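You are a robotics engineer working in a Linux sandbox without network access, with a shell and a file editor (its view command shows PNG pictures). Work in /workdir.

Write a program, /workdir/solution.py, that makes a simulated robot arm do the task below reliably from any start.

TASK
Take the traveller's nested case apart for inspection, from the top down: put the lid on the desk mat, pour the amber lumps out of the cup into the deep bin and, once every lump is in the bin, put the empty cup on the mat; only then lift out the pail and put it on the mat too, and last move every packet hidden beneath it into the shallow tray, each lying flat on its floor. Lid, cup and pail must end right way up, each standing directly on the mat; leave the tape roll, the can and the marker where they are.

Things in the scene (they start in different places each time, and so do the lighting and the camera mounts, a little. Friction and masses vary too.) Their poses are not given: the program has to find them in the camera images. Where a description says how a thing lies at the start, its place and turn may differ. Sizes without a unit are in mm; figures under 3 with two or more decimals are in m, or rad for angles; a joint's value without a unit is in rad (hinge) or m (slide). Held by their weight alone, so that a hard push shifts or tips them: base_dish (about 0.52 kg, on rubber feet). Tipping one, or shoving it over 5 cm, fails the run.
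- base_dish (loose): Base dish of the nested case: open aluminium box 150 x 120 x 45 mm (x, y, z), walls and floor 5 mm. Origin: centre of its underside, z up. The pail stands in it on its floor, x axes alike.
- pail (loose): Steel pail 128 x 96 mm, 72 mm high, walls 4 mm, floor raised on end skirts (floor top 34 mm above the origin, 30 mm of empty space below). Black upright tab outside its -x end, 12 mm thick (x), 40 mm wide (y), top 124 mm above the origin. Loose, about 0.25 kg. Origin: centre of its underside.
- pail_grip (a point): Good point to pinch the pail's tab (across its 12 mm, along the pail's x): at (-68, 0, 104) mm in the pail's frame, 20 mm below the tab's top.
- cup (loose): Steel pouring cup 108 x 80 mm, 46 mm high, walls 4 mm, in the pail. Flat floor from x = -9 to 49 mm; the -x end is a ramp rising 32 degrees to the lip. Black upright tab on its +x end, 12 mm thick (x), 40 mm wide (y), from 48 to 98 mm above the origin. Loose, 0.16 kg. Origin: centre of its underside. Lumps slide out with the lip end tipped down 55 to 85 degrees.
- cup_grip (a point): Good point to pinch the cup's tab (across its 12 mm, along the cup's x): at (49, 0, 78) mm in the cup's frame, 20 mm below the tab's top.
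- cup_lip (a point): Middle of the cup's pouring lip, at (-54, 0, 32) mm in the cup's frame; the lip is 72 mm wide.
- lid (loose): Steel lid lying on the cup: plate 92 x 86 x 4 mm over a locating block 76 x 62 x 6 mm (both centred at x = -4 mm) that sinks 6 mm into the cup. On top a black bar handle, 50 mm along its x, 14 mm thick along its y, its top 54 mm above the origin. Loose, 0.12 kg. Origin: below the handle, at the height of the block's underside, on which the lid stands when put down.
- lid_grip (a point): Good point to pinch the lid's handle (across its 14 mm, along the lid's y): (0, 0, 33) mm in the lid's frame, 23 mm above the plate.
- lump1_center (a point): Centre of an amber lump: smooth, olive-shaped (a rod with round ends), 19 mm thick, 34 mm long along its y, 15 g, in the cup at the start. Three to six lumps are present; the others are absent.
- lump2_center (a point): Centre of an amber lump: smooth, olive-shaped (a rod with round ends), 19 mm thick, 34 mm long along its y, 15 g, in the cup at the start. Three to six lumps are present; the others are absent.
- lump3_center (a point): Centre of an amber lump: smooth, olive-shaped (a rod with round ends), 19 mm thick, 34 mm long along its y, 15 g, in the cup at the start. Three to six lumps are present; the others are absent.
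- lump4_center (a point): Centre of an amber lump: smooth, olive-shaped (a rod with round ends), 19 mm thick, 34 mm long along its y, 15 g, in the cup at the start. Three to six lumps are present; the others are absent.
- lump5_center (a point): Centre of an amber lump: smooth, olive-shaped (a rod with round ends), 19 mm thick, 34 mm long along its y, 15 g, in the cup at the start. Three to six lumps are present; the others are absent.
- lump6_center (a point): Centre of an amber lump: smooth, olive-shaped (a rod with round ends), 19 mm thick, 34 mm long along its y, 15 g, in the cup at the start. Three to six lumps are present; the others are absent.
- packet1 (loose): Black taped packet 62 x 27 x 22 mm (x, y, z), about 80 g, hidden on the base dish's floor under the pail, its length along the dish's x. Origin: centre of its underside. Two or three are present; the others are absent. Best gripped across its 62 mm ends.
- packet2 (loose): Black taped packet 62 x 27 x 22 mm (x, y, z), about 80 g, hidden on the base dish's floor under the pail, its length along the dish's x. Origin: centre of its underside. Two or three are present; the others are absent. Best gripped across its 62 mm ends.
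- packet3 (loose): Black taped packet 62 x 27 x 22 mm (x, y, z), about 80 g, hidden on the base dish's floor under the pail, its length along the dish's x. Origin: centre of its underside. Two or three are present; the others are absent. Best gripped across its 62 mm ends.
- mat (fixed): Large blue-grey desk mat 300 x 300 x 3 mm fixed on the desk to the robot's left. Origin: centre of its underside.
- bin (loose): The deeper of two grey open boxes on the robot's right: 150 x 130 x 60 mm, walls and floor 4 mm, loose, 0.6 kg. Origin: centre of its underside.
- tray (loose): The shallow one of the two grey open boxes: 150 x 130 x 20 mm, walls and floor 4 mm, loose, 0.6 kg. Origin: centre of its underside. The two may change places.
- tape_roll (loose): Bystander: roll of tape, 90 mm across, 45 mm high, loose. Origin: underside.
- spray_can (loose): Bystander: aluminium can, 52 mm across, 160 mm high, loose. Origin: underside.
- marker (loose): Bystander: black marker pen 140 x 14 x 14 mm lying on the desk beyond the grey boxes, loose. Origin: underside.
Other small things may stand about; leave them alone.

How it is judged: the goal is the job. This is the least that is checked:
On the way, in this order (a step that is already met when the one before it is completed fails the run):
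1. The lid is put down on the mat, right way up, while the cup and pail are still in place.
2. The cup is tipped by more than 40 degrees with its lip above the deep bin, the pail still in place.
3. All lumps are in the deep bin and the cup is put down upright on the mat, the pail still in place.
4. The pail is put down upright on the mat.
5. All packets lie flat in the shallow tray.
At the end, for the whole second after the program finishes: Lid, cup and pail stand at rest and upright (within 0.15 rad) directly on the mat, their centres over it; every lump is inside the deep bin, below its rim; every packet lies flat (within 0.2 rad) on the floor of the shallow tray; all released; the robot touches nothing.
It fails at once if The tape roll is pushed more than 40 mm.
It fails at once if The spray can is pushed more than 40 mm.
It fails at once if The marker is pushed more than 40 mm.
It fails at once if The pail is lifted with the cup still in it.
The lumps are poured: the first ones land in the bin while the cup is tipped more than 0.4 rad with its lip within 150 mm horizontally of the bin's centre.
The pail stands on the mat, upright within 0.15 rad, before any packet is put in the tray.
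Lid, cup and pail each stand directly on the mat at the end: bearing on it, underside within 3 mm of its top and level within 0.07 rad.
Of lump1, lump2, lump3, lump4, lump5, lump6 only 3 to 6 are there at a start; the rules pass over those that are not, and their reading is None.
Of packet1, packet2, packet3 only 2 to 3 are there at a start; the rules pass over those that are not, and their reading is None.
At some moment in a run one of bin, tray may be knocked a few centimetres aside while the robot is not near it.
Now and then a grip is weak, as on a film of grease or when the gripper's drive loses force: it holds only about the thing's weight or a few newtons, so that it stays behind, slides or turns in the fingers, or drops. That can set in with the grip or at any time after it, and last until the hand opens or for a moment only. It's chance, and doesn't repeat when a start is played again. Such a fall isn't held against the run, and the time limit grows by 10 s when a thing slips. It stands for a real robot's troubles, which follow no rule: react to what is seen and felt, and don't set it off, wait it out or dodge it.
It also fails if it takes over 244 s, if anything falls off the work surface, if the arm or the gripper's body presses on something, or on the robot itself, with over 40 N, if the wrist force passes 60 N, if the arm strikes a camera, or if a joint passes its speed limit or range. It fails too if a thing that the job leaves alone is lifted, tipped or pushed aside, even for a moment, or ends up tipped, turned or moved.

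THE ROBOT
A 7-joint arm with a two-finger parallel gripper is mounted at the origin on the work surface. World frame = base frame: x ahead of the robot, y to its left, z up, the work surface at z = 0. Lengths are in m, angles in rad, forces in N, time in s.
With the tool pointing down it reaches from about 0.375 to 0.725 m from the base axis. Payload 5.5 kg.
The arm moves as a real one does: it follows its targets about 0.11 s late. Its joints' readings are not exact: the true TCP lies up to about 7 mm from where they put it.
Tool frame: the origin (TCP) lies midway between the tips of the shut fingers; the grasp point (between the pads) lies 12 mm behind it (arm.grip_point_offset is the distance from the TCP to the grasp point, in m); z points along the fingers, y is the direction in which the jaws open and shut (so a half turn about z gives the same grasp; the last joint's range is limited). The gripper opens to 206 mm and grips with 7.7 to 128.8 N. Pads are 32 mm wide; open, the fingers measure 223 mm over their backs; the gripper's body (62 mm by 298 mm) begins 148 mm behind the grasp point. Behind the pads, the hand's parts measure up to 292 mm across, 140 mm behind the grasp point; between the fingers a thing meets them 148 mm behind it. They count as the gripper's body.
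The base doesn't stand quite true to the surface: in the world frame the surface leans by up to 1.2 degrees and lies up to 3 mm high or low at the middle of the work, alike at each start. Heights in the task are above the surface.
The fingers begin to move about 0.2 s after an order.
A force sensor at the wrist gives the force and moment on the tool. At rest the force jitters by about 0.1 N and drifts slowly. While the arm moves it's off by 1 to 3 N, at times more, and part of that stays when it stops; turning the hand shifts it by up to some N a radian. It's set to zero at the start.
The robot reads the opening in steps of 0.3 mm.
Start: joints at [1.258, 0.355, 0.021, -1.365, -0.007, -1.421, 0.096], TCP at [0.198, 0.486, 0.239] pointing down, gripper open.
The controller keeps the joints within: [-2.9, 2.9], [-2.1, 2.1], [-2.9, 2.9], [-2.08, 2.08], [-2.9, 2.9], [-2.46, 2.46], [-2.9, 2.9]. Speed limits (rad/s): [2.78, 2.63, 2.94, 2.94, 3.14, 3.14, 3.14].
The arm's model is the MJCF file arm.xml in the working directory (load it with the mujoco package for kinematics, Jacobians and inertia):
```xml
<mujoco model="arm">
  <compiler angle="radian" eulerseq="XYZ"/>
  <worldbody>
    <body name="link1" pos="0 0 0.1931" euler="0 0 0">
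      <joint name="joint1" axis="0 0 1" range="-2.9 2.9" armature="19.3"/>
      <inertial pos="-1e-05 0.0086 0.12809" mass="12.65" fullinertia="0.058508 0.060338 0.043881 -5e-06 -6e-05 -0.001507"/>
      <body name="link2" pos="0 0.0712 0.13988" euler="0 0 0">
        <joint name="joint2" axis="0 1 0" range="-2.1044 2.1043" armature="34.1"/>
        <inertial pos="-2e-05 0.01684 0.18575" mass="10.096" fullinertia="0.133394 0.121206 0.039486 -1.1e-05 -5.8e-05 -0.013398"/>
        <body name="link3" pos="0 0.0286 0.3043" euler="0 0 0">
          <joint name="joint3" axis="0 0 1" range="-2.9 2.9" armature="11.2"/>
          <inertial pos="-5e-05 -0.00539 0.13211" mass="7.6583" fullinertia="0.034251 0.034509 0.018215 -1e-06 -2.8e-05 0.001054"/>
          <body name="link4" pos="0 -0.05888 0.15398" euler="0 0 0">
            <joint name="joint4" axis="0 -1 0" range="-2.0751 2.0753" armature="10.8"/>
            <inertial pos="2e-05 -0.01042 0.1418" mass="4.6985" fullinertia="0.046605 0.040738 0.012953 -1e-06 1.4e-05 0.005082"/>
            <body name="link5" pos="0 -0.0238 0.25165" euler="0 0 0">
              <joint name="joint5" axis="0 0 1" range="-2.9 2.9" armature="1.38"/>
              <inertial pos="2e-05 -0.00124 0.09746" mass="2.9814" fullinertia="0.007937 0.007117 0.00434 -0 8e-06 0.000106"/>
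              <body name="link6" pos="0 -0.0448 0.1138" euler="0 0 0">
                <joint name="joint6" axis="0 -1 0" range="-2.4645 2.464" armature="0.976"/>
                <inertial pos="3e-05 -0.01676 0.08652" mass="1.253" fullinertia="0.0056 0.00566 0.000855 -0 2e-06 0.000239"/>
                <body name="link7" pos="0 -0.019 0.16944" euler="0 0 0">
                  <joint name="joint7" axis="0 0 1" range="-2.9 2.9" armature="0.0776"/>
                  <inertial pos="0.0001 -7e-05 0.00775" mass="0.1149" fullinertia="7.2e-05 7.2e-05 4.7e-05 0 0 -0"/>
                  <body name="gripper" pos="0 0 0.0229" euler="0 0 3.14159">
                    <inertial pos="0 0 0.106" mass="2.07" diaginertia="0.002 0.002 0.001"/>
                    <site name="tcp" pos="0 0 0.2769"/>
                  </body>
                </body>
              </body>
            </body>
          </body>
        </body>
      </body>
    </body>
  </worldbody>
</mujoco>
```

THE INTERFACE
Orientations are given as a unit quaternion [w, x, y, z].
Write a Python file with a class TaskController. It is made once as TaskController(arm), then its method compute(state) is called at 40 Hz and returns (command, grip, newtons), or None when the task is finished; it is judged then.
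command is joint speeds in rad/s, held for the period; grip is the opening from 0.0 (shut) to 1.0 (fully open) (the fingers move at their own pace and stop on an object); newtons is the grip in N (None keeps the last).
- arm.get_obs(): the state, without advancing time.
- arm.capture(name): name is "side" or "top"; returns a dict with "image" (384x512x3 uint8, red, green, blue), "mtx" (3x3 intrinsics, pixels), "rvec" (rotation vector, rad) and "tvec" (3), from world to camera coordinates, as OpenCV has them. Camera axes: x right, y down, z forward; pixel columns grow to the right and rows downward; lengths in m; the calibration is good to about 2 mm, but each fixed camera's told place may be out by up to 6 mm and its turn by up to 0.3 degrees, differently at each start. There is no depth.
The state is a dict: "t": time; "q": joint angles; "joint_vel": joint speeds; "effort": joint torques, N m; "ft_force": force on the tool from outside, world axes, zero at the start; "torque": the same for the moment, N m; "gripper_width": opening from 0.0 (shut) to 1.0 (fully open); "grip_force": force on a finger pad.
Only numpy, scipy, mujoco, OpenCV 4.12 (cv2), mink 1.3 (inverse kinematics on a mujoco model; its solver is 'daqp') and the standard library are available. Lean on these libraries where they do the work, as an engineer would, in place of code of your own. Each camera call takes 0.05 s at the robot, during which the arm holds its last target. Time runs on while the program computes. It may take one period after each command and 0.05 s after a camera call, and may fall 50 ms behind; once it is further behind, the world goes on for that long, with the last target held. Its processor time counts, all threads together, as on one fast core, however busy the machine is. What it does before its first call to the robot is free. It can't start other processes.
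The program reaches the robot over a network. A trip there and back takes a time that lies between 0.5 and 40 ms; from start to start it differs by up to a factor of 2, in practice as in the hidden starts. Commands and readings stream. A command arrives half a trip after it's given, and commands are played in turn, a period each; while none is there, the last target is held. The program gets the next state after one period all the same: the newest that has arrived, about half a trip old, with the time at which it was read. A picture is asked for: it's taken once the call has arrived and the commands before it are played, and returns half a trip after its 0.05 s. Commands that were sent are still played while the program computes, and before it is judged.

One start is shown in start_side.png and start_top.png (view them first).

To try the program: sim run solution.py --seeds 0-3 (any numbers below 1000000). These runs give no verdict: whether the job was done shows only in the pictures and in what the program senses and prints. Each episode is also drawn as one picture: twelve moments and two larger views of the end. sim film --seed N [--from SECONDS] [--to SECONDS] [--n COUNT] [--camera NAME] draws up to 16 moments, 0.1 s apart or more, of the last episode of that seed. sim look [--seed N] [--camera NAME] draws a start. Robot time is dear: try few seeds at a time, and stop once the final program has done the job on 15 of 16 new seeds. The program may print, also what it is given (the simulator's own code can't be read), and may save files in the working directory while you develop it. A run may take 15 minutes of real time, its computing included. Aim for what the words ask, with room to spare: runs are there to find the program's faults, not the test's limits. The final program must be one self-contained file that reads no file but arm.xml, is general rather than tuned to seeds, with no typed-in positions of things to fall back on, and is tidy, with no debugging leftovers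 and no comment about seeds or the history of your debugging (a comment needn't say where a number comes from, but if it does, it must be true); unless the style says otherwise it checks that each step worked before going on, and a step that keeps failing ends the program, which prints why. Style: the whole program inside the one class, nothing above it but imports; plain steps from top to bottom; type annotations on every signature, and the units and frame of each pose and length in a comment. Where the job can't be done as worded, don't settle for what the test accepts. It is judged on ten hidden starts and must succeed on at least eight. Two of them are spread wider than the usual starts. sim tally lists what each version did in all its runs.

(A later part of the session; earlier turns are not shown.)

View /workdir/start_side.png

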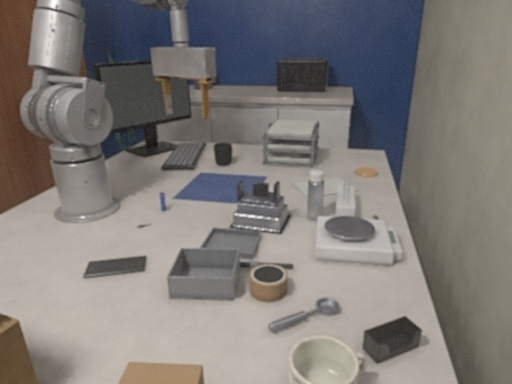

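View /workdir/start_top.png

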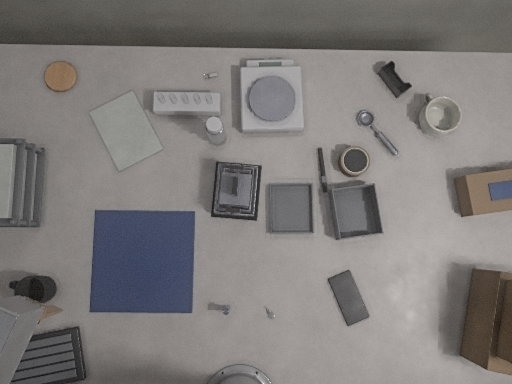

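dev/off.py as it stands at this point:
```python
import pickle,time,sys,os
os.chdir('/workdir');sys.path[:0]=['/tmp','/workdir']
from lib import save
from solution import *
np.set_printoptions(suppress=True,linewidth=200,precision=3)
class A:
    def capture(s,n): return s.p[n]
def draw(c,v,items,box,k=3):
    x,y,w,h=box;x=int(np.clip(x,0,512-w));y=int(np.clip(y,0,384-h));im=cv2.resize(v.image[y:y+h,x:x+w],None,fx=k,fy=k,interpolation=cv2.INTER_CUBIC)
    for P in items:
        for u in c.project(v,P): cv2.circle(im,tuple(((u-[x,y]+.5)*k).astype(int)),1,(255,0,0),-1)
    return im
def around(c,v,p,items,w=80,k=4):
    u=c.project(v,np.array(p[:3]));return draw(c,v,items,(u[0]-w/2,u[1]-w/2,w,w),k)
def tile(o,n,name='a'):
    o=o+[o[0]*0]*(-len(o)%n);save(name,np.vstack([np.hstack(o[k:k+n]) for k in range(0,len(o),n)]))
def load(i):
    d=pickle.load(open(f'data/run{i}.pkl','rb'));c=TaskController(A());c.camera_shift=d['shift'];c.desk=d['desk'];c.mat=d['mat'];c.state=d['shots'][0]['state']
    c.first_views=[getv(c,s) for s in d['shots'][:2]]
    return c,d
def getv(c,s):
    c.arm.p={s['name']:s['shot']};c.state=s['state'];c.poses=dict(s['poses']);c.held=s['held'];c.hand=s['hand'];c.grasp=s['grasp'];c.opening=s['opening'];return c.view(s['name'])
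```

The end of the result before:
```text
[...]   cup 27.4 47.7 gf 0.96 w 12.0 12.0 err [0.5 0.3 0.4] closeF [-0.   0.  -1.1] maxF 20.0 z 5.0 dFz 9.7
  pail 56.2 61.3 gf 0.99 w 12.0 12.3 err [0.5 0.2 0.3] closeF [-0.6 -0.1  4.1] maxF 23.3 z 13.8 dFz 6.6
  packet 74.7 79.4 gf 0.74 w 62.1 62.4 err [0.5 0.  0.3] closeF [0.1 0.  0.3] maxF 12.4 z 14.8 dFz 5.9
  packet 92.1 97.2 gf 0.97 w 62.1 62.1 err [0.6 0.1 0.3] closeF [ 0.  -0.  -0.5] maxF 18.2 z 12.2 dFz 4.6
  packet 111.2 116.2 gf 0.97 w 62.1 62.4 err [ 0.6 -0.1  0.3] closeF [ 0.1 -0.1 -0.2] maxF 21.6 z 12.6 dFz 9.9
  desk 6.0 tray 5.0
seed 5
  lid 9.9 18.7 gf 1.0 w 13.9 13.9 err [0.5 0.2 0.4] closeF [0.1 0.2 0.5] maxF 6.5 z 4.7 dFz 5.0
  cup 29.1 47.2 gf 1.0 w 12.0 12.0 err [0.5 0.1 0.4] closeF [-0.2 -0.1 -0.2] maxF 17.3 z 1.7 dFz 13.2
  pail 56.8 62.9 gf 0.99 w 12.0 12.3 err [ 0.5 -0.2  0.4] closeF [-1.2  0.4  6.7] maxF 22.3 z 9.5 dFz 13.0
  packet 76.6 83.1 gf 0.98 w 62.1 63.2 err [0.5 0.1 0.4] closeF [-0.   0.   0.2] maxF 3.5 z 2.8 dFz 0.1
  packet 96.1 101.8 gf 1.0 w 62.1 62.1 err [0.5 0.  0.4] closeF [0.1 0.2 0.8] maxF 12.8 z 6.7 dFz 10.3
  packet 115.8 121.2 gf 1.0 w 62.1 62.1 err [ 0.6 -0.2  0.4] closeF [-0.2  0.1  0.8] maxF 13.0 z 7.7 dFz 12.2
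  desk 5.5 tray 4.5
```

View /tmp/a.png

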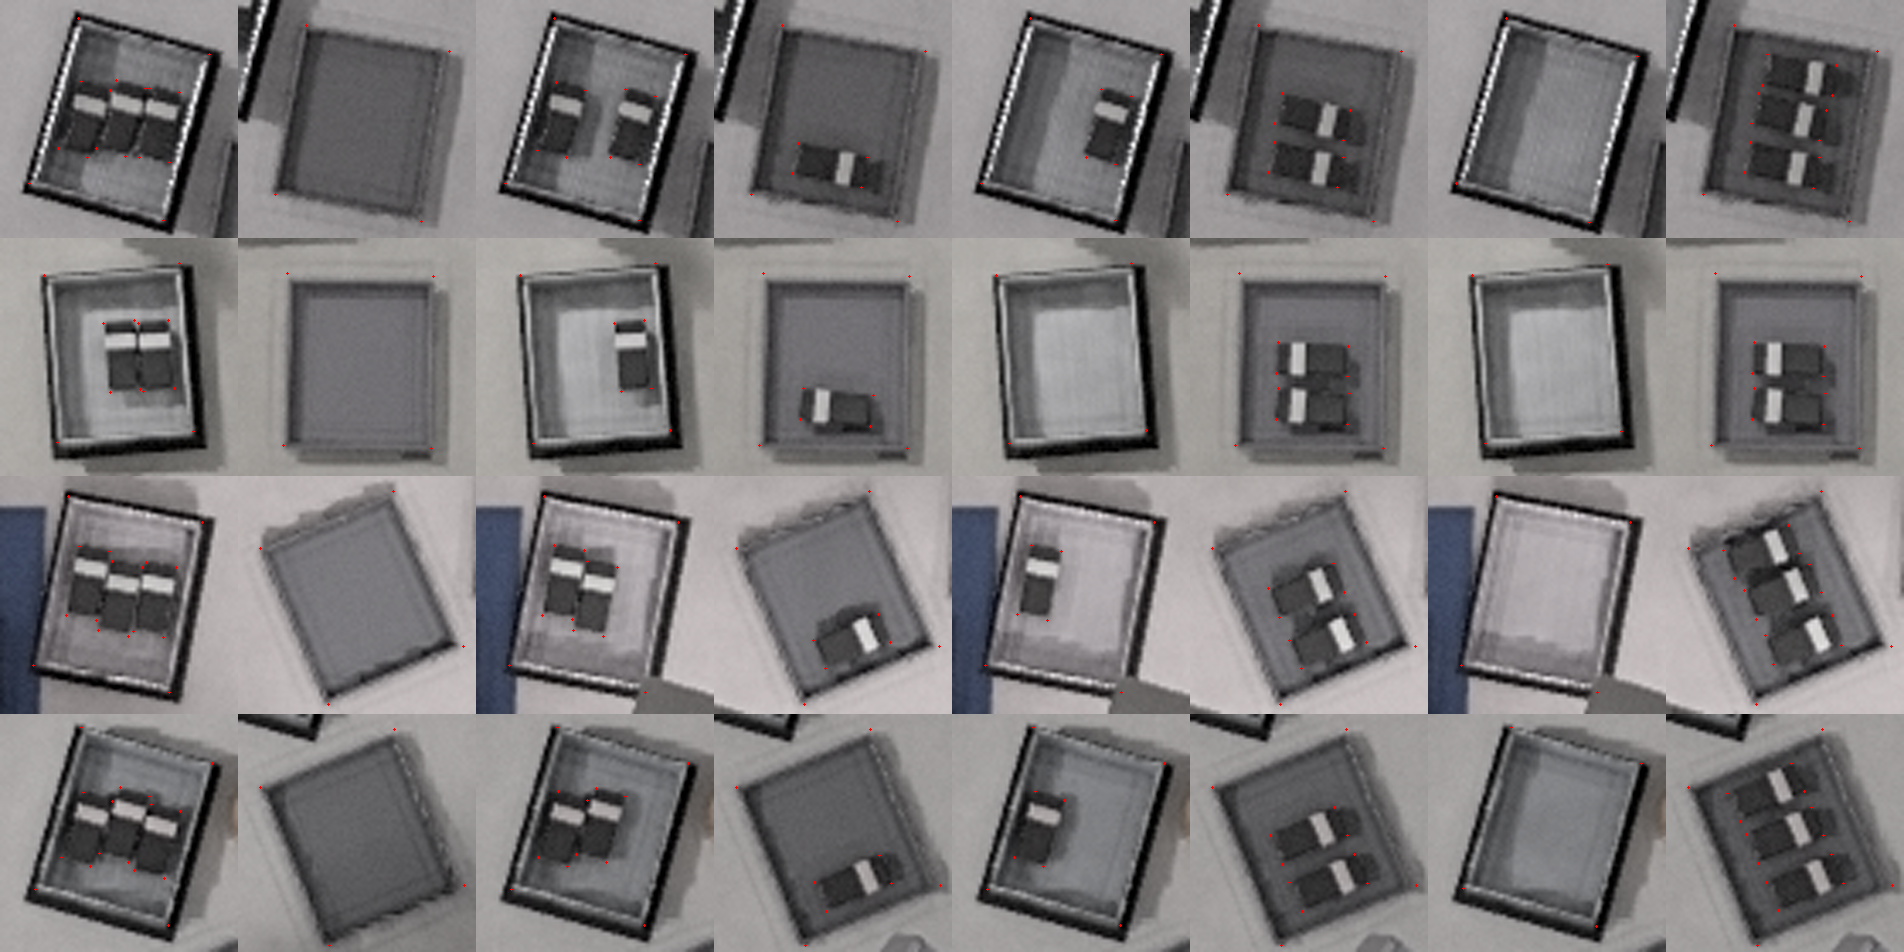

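```bash
cd /workdir/dev; cat > t7.py <<'E'
from off import *
c,d=load(int(sys.argv[1]));a,b,st=float(sys.argv[2]),float(sys.argv[3]),int(sys.argv[4])
for l in [l for l in d['log'] if a<=l['t']<=b][::st]:
    print(f"{l['t']:.2f}",l['held'],(c.tool(l['q'])[0]*1e3).round(1),l['hand'][3:5].round(2),'F',l['ft_force'].round(1),l['torque'].round(2),'w',round(l['gripper_width']*206,1),'gf',round(l['grip_force'],1),l['force'])
E
python - <<'E'
from off import *
c,d=load(3);print([(round(l['t'],2),round(l['grip_force'],1),round(l['gripper_width']*206,1),l['hand'][4].round(2)) for l in d['log'] if l['held']=='cup' and l['grip_force']<.9*l['force']][::3])
E
python t7.py 4 56 61.6 5; python t7.py 4 77.5 79.8 3; python t7.py 5 76.5 83.3 8
```

```text
[(28.06, 4.4, 12.0, np.float64(0.0)), (28.13, 3.5, 12.0, np.float64(0.0)), (28.21, 3.5, 12.0, np.float64(0.0)), (28.28, 3.5, 12.0, np.float64(0.0)), (28.36, 3.5, 12.0, np.float64(0.0)), (28.43, 3.5, 12.3, np.float64(0.0))]
56.00 None [439.3  66.8  94.3] [-0.18  0.  ] F [ 0.1 -0.5  3.8] [-0.22 -0.47 -0.  ] w 12.0 gf 39.9 40
56.12 None [439.2  66.8  94.3] [-0.18  0.  ] F [ 0.3 -0.6  3.7] [-0.22 -0.47 -0.01] w 12.0 gf 39.9 40
56.25 pail [439.3  66.8  94.3] [-0.18  0.  ] F [ 0.2 -0.6  3.6] [-0.22 -0.47 -0.  ] w 12.0 gf 39.9 40
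56.38 pail [439.3  66.8  94.3] [-0.18  0.  ] F [ 0.3 -0.6  3.6] [-0.22 -0.46 -0.01] w 12.0 gf 39.9 40
56.50 pail [438.7  66.6  94.5] [-0.18  0.  ] F [ 2.5 -0.1  1.5] [-0.07 -1.09  0.06] w 12.0 gf 39.9 40
56.62 pail [435.3  65.8 100. ] [-0.18  0.  ] F [ 0.6 -1.5 -3.8] [-0.07  0.2  -0.02] w 12.0 gf 39.8 40
56.75 pail [438.   66.5 112.4] [-0.18  0.  ] F [ 1.3 -0.5 -3.2] [ 0.    0.03 -0.  ] w 12.0 gf 39.8 40
56.88 pail [439.9  67.  124.6] [-0.18  0.  ] F [ 1.  -0.8 -2.7] [0.   0.05 0.  ] w 12.0 gf 39.8 40
57.00 pail [439.4  66.8 134.6] [-0.18  0.  ] F [ 0.3 -0.5 -2.7] [-0.01  0.11  0.01] w 12.0 gf 39.8 40
57.12 pail [439.2  66.8 144. ] [-0.18  0.  ] F [ 0.6 -0.7 -2.3] [-0.    0.11  0.01] w 12.0 gf 39.8 40
57.25 pail [440.   67.  150.9] [-0.18  0.  ] F [ 1.  -0.3 -1.6] [-0.01  0.06  0.  ] w 12.0 gf 39.8 40
57.38 pail [439.7  66.9 152.7] [-0.18  0.  ] F [ 0.5 -0.7 -3.1] [-0.02  0.14  0.  ] w 12.0 gf 39.8 40
57.57 pail [439.4  66.8 152.7] [-0.18  0.  ] F [ 1.  -0.3 -3.1] [0.   0.09 0.  ] w 12.0 gf 39.8 40
57.69 pail [439.4  66.9 152.7] [-0.17  0.  ] F [ 1.1 -0.4 -2.9] [0.   0.09 0.02] w 12.0 gf 39.8 40
57.82 pail [438.6  69.2 153. ] [-0.15  0.  ] F [ 3.3 -2.6 -3.2] [-0.29 -0.15 -0.  ] w 12.0 gf 39.8 40
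57.94 pail [428.   83.8 153. ] [-0.12  0.  ] F [ 3.1 -4.1 -3. ] [-0.28 -0.12 -0.01] w 12.0 gf 39.8 40
58.07 pail [409.5 110.9 152.7] [-0.08  0.  ] F [ 1.3 -1.2 -2.9] [-0.08  0.05  0.  ] w 12.0 gf 39.8 40
58.19 pail [390.5 141.6 152.9] [-0.04  0.  ] F [-0.1 -0.4 -2.6] [0.   0.09 0.  ] w 12.0 gf 39.8 40
58.32 pail [372.8 171.8 153.1] [-0.01  0.  ] F [ 2.1 -0.3 -3.3] [0.06 0.1  0.01] w 12.0 gf 39.8 40
58.44 pail [357.2 197.3 153.2] [-0.  0.] F [-0.2  0.7 -3.4] [0.26 0.23 0.02] w 12.0 gf 39.8 40
58.57 pail [349.2 210.3 153.2] [-0.  0.] F [ 0.6  1.  -2.5] [0.25 0.26 0.02] w 12.0 gf 39.8 40
58.69 pail [349.  212.2 152.9] [-0.  0.] F [ 1.4 -0.6 -2.7] [-0.04  0.04  0.01] w 12.0 gf 39.8 40
58.82 pail [349.4 212.2 152.7] [-0.  0.] F [ 0.4 -0.4 -3. ] [-0.02  0.3   0.  ] w 12.0 gf 12.0 12.0
58.94 pail [349.8 211.7 152.6] [-0.  0.] F [ 1.6 -0.6 -1. ] [-0.04 -0.14  0.01] w 12.0 gf 12.0 12.0
59.07 pail [350.  211.6 152.5] [-0.  0.] F [ 0.1 -0.6 -3.3] [-0.02  0.39  0.  ] w 12.0 gf 12.0 12.0
59.19 pail [350.3 211.8 152.3] [-0.  0.] F [ 1.1 -0.5 -2. ] [-0.05 -0.01  0.  ] w 12.0 gf 12.0 12.0
59.32 pail [351.2 212.4 150.9] [-0.  0.] F [ 1.2 -0.8 -2. ] [-0.04  0.07  0.01] w 12.0 gf 12.0 12.0
59.44 pail [351.3 212.6 145.5] [-0.  0.] F [ 1.   0.1 -2. ] [-0.02  0.09  0.01] w 12.0 gf 12.0 12.0
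59.57 pail [350.2 211.7 136.5] [-0.  0.] F [ 1.1 -0.8 -3.1] [-0.05  0.1   0.01] w 12.0 gf 12.0 12.0
59.69 pail [349.8 211.4 128. ] [-0.  0.] F [ 2.1 -0.3 -2.8] [-0.04  0.09  0.01] w 12.0 gf 12.0 12.0
59.82 pail [350.1 211.9 120.6] [-0.  0.] F [ 1.4 -1.  -2.6] [-0.02  0.08  0.  ] w 12.0 gf 12.0 12.0
59.94 pail [350.  212.2 113.4] [-0.  0.] F [ 1.6 -1.  -2.3] [-0.01  0.07  0.01] w 12.0 gf 12.0 12.0
60.07 pail [349.5 211.8 107.6] [-0.  0.] F [ 1.4 -0.8 -3. ] [-0.03  0.08  0.01] w 12.0 gf 12.0 12.0
60.19 pail [349.6 211.8 105. ] [-0.  0.] F [ 1.2 -0.8 -2.8] [-0.05  0.09  0.  ] w 12.0 gf 12.0 12.0
60.32 pail [350.5 212.3 104.5] [-0.  0.] F [ 1.4 -0.7 -2.3] [-0.03  0.06  0.  ] w 12.0 gf 12.0 12.0
60.44 pail [350.7 212.4 103.7] [-0.  0.] F [ 1.  -0.7 -2. ] [-0.03  0.08 -0.  ] w 12.0 gf 12.0 12.0
60.57 pail [350.3 212.2 102.4] [-0.  0.] F [ 0.8 -1.  -2.2] [-0.04  0.1   0.  ] w 12.0 gf 12.0 12.0
60.69 pail [350.2 212.  101.3] [-0.  0.] F [ 1.4 -0.7 -2.4] [-0.03  0.08  0.01] w 12.0 gf 12.0 12.0
60.82 pail [350.3 212.1 100.3] [-0.  0.] F [ 1.2 -0.6 -2.5] [-0.03  0.08  0.  ] w 12.0 gf 12.0 12.0
60.94 pail [350.3 212.1  99.3] [-0.  0.] F [ 0.7 -1.  -0.2] [-0.11 -0.03  0.  ] w 12.0 gf 12.0 12.0
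61.07 pail [350.4 212.2  98.4] [-0.  0.] F [ 0.3 -0.5  1.3] [-0.13 -0.1  -0.01] w 12.0 gf 12.1 12.0
61.19 pail [350.4 212.2  97.4] [-0.  0.] F [ 0.2 -0.7  1.7] [-0.07 -0.1   0.02] w 12.0 gf 12.2 12.0
61.32 None [350.2 212.1  96.5] [-0.  0.] F [-3.8  1.3 22.3] [0.44 1.22 0.02] w 12.3 gf 12.0 12.0
61.44 None [350.2 212.1  96.5] [-0.  0.] F [-3.8  1.1 21.6] [0.42 1.22 0.01] w 12.3 gf 12.0 12.0
61.57 None [350.2 212.   96.5] [-0.  0.] F [ 1.  -1.2 -0.2] [-0.04 -0.    0.01] w 19.2 gf 0.0 12.0
77.55 packet [ 473.1 -183.1   77.5] [-1.15  0.  ] F [-0.1  2.1 -0.8] [ 0.02 -0.02 -0.01] w 62.4 gf 11.6 12.0
77.62 packet [ 473.2 -182.9   77.4] [-1.15  0.  ] F [-0.2  2.5 -0.7] [ 0.06  0.01 -0.02] w 62.4 gf 12.0 12.0
77.70 packet [ 473.6 -182.8   77.4] [-1.15  0.  ] F [-0.3  2.4 -0.9] [ 0.06 -0.   -0.02] w 62.4 gf 12.0 12.0
77.78 packet [ 473.8 -182.7   77.4] [-1.15  0.  ] F [-0.5  2.5 -0.6] [ 0.06  0.01 -0.02] w 62.4 gf 12.0 12.0
77.85 packet [ 473.9 -182.7   77.4] [-1.15  0.  ] F [-0.4  2.4 -0.9] [ 0.05  0.   -0.02] w 62.4 gf 12.0 12.0
77.92 packet [ 473.8 -182.6   77.4] [-1.15  0.  ] F [-0.3  2.4 -0.8] [ 0.05  0.01 -0.02] w 62.4 gf 12.0 12.0
78.00 packet [ 473.7 -182.6   77.2] [-1.15  0.  ] F [-0.2  2.3 -0.6] [ 0.05  0.   -0.02] w 62.4 gf 12.0 12.0
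78.08 packet [ 473.4 -182.5   76.6] [-1.15  0.  ] F [-0.   2.3 -0.5] [ 0.04 -0.03 -0.02] w 62.1 gf 12.0 12.0
78.15 packet [ 474.3 -182.7   75. ] [-1.15  0.  ] F [-0.7  2.   0.2] [ 0.06  0.04 -0.02] w 62.1 gf 12.0 12.0
78.22 packet [ 476.2 -183.3   71.6] [-1.15  0.  ] F [0.2 2.6 0.5] [ 0.03 -0.09 -0.03] w 62.1 gf 12.0 12.0
78.30 packet [ 475.5 -183.1   66.6] [-1.15  0.  ] F [-0.2  3.3 -0.3] [ 0.06 -0.03 -0.02] w 62.1 gf 12.0 12.0
78.38 packet [ 473.9 -182.6   61. ] [-1.15  0.  ] F [-0.8  2.9 -2.2] [ 0.07  0.03 -0.02] w 62.1 gf 12.0 12.0
78.45 packet [ 473.  -182.4   55.9] [-1.15  0.  ] F [-0.5  2.6 -1.2] [ 0.07  0.04 -0.02] w 62.1 gf 12.0 12.0
78.53 packet [ 473.1 -182.4   51.3] [-1.15  0.  ] F [-0.4  2.9 -0.9] [ 0.06  0.02 -0.02] w 62.1 gf 12.0 12.0
78.60 packet [ 473.6 -182.5   47. ] [-1.15  0.  ] F [-0.3  2.6 -0.9] [ 0.05 -0.01 -0.02] w 62.1 gf 12.0 12.0
78.67 packet [ 474.  -182.7   42.7] [-1.15  0.  ] F [-0.1  2.  -0.9] [ 0.05 -0.01 -0.02] w 62.1 gf 12.0 12.0
78.75 packet [ 474.  -182.7   38.3] [-1.15  0.  ] F [-0.4  2.1 -1.2] [ 0.05 -0.01 -0.02] w 62.1 gf 12.0 12.0
78.83 packet [ 473.9 -182.6   33.9] [-1.15  0.  ] F [-0.1  1.9 -1.6] [ 0.05  0.01 -0.01] w 62.1 gf 12.0 12.0
78.90 packet [ 473.5 -182.5   29.9] [-1.15  0.  ] F [ 0.4  2.4 -1.1] [ 0.05  0.   -0.01] w 62.1 gf 12.0 12.0
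78.97 packet [ 473.2 -182.4   27. ] [-1.15  0.  ] F [ 0.2  2.8 -1. ] [ 0.06  0.01 -0.02] w 62.1 gf 12.0 12.0
79.05 packet [ 473.3 -182.4   25.3] [-1.15  0.  ] F [-0.   2.8 -1.1] [ 0.06  0.01 -0.02] w 62.1 gf 12.0 12.0
79.12 packet [ 473.7 -182.6   24.7] [-1.15  0.  ] F [-0.   2.5 -0.8] [ 0.05 -0.   -0.02] w 62.1 gf 12.0 12.0
79.20 packet [ 474.2 -182.7   24.5] [-1.15  0.  ] F [-0.1  2.5 -0.9] [ 0.06 -0.   -0.01] w 62.1 gf 12.0 12.0
79.28 packet [ 474.4 -182.8   24.2] [-1.15  0.  ] F [-0.1  2.6 -0.9] [ 0.06 -0.   -0.02] w 62.1 gf 12.0 12.0
79.35 packet [ 474.4 -182.8   23.6] [-1.15  0.  ] F [-0.1  2.5 -0.8] [ 0.06 -0.   -0.01] w 62.1 gf 12.0 12.0
79.42 packet [ 474.2 -182.7   22.8] [-1.15  0.  ] F [-0.6  2.5  5.5] [-0.07  0.01 -0.03] w 62.1 gf 12.0 12.0
79.50 None [ 474.1 -182.8   22.5] [-1.15  0.  ] F [-0.6  5.1  9.5] [ 0.67 -0.11  0.02] w 62.1 gf 12.0 12.0
79.58 None [ 474.1 -182.9   22.5] [-1.15  0.  ] F [-0.1  5.1  9.2] [ 0.65 -0.22  0.02] w 62.1 gf 12.0 12.0
79.65 None [ 474.  -182.9   22.5] [-1.15  0.  ] F [-0.2  5.1  9.1] [ 0.65 -0.22  0.03] w 62.1 gf 12.0 12.0
79.72 None [ 474.  -182.9   22.5] [-1.15  0.  ] F [-0.2  2.5  0.1] [ 0.1  -0.01 -0.01] w 69.0 gf 0.0 12.0
79.80 None [ 473.6 -182.8   22.5] [-1.15  0.  ] F [-0.3  2.3  0.2] [ 0.04 -0.01 -0.02] w 76.2 gf 0.0 12.0
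76.52 None [650.  -84.9  18.9] [-0.2  0. ] F [-0.3 -0.2  0.1] [-0.01 -0.03  0.01] w 62.9 gf 25.0 25
76.72 packet [650.  -84.8  18.9] [-0.2  0. ] F [-0.3 -0.3  0.1] [-0.02 -0.03  0.01] w 62.9 gf 25.0 25
76.92 packet [649.9 -84.9  18.8] [-0.2  0. ] F [ 1.  -0.5 -0.1] [-0.06 -0.22  0.01] w 62.9 gf 25.0 25
77.12 packet [646.7 -84.7  29.1] [-0.2  0. ] F [-0.8 -0.6 -1.6] [-0.05  0.06  0.01] w 62.9 gf 25.0 25
77.32 packet [651.  -85.   50.6] [-0.2  0. ] F [ 0.2 -0.2 -0.7] [-0.04 -0.02  0.01] w 62.9 gf 25.0 25
77.52 packet [650.1 -84.8  66.2] [-0.2  0. ] F [ 0.1 -0.4 -1.1] [-0.04  0.02  0.01] w 62.9 gf 25.0 25
77.72 packet [650.9 -84.9  76.6] [-0.2  0. ] F [-0.4 -0.3  0.1] [-0.04  0.01  0.  ] w 62.9 gf 25.0 25
77.99 packet [650.3 -84.9  77.3] [-0.2  0. ] F [-0.4 -0.4 -0.7] [-0.05  0.01  0.01] w 62.9 gf 25.0 25
78.19 packet [649.7 -84.8  77.5] [-0.27  0.  ] F [ 1.5 -0.5 -0.7] [-0.05 -0.21  0.03] w 62.9 gf 25.0 25
78.39 packet [627.2 -91.   77. ] [-0.49  0.  ] F [ 1.8  0.6 -0.1] [ 0.02 -0.27  0.03] w 62.9 gf 25.0 25
78.59 packet [ 570.7 -107.4   76.8] [-0.73  0.  ] F [-0.7  0.1  0.3] [-0.04 -0.    0.01] w 62.9 gf 25.0 25
78.79 packet [ 517.3 -124.5   77.6] [-0.98  0.  ] F [ 2.3 -0.3 -0.6] [-0.03 -0.1  -0.01] w 62.9 gf 25.0 25
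78.99 packet [ 464.6 -140.6   77.5] [-1.15  0.  ] F [ 0.7 -0.5 -1.1] [-0.09  0.01 -0.03] w 62.9 gf 25.0 25
79.19 packet [ 432.5 -149.9   77.6] [-1.18  0.  ] F [-0.9 -0.1 -1. ] [-0.09  0.21 -0.04] w 62.9 gf 25.0 25
79.59 packet [ 435.5 -151.6   77.9] [-1.18  0.  ] F [ 2.2 -0.5 -0.4] [-0.04 -0.14 -0.04] w 63.2 gf 12.0 12.0
79.79 packet [ 435.3 -151.6   77.1] [-1.18  0.  ] F [ 2.  -0.  -1.4] [ 0.02 -0.09 -0.03] w 62.1 gf 14.2 12.0
79.99 packet [ 435.5 -151.6   76.9] [-1.18  0.  ] F [ 1.8  0.1 -0.2] [-0.   -0.09 -0.04] w 62.1 gf 12.0 12.0
80.19 packet [ 439.3 -152.6   74. ] [-1.18  0.  ] F [ 2.2 -0.2  0.1] [-0.06 -0.18 -0.02] w 62.1 gf 12.0 12.0
80.39 packet [ 436.2 -151.8   61. ] [-1.18  0.  ] F [ 2.6  0.3 -0.1] [ 0.   -0.08 -0.05] w 62.1 gf 12.0 12.0
80.59 packet [ 435.2 -151.6   48.5] [-1.18  0.  ] F [ 2.  -0.6 -0.6] [-0.05 -0.13 -0.02] w 62.1 gf 12.0 12.0
80.79 packet [ 435.5 -151.7   36.8] [-1.18  0.  ] F [ 2.1  0.2 -0.8] [-0.03 -0.13 -0.04] w 62.1 gf 12.0 12.0
80.99 packet [ 434.8 -151.2   26.8] [-1.18  0.  ] F [ 2.2  0.1 -1. ] [-0.01 -0.11 -0.04] w 62.1 gf 12.0 12.0
81.19 packet [ 435.7 -151.1   24.1] [-1.18  0.  ] F [ 1.9 -0.2 -0.8] [-0.03 -0.1  -0.03] w 62.1 gf 12.0 12.0
81.39 packet [ 436.1 -151.2   22.9] [-1.18  0.  ] F [ 1.8 -0.  -0.5] [-0.01 -0.08 -0.03] w 62.1 gf 12.0 12.0
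81.59 packet [ 435.6 -151.1   20.9] [-1.18  0.  ] F [ 1.5 -0.1 -0.5] [-0.03 -0.09 -0.04] w 62.1 gf 12.0 12.0
81.79 packet [ 435.7 -151.1   19.3] [-1.18  0.  ] F [ 2.1 -0.1 -0.6] [-0.02 -0.12 -0.04] w 62.1 gf 12.0 12.0
81.99 packet [ 435.6 -151.1   17.7] [-1.18  0.  ] F [ 1.6 -0.4 -0.7] [-0.04 -0.1  -0.02] w 62.1 gf 12.0 12.0
82.19 packet [ 435.5 -151.4   16.1] [-1.18  0.  ] F [ 2.  -0.5 -0.4] [-0.05 -0.1  -0.02] w 62.1 gf 12.0 12.0
82.39 packet [ 435.6 -151.4   14.5] [-1.18  0.  ] F [ 2.1 -0.2  1.6] [ 0.03 -0.09 -0.03] w 62.1 gf 12.0 12.0
82.59 packet [ 435.6 -151.4   12.9] [-1.18  0.  ] F [ 1.9 -0.2  1.5] [-0.04 -0.12 -0.04] w 62.1 gf 12.0 12.0
82.79 packet [ 435.5 -151.4   11.4] [-1.18  0.  ] F [ 1.9 -0.6  1.4] [-0.21 -0.2  -0.03] w 62.1 gf 12.0 12.0
82.99 packet [ 435.4 -151.4   10.8] [-1.18  0.  ] F [ 2.  -0.7  1.3] [-0.2  -0.18 -0.03] w 62.1 gf 12.0 12.0
83.19 None [ 435.4 -151.4   10.8] [-1.18  0.  ] F [ 2.1 -0.6  1.4] [-0.2  -0.17 -0.04] w 62.1 gf 12.0 12.0
```

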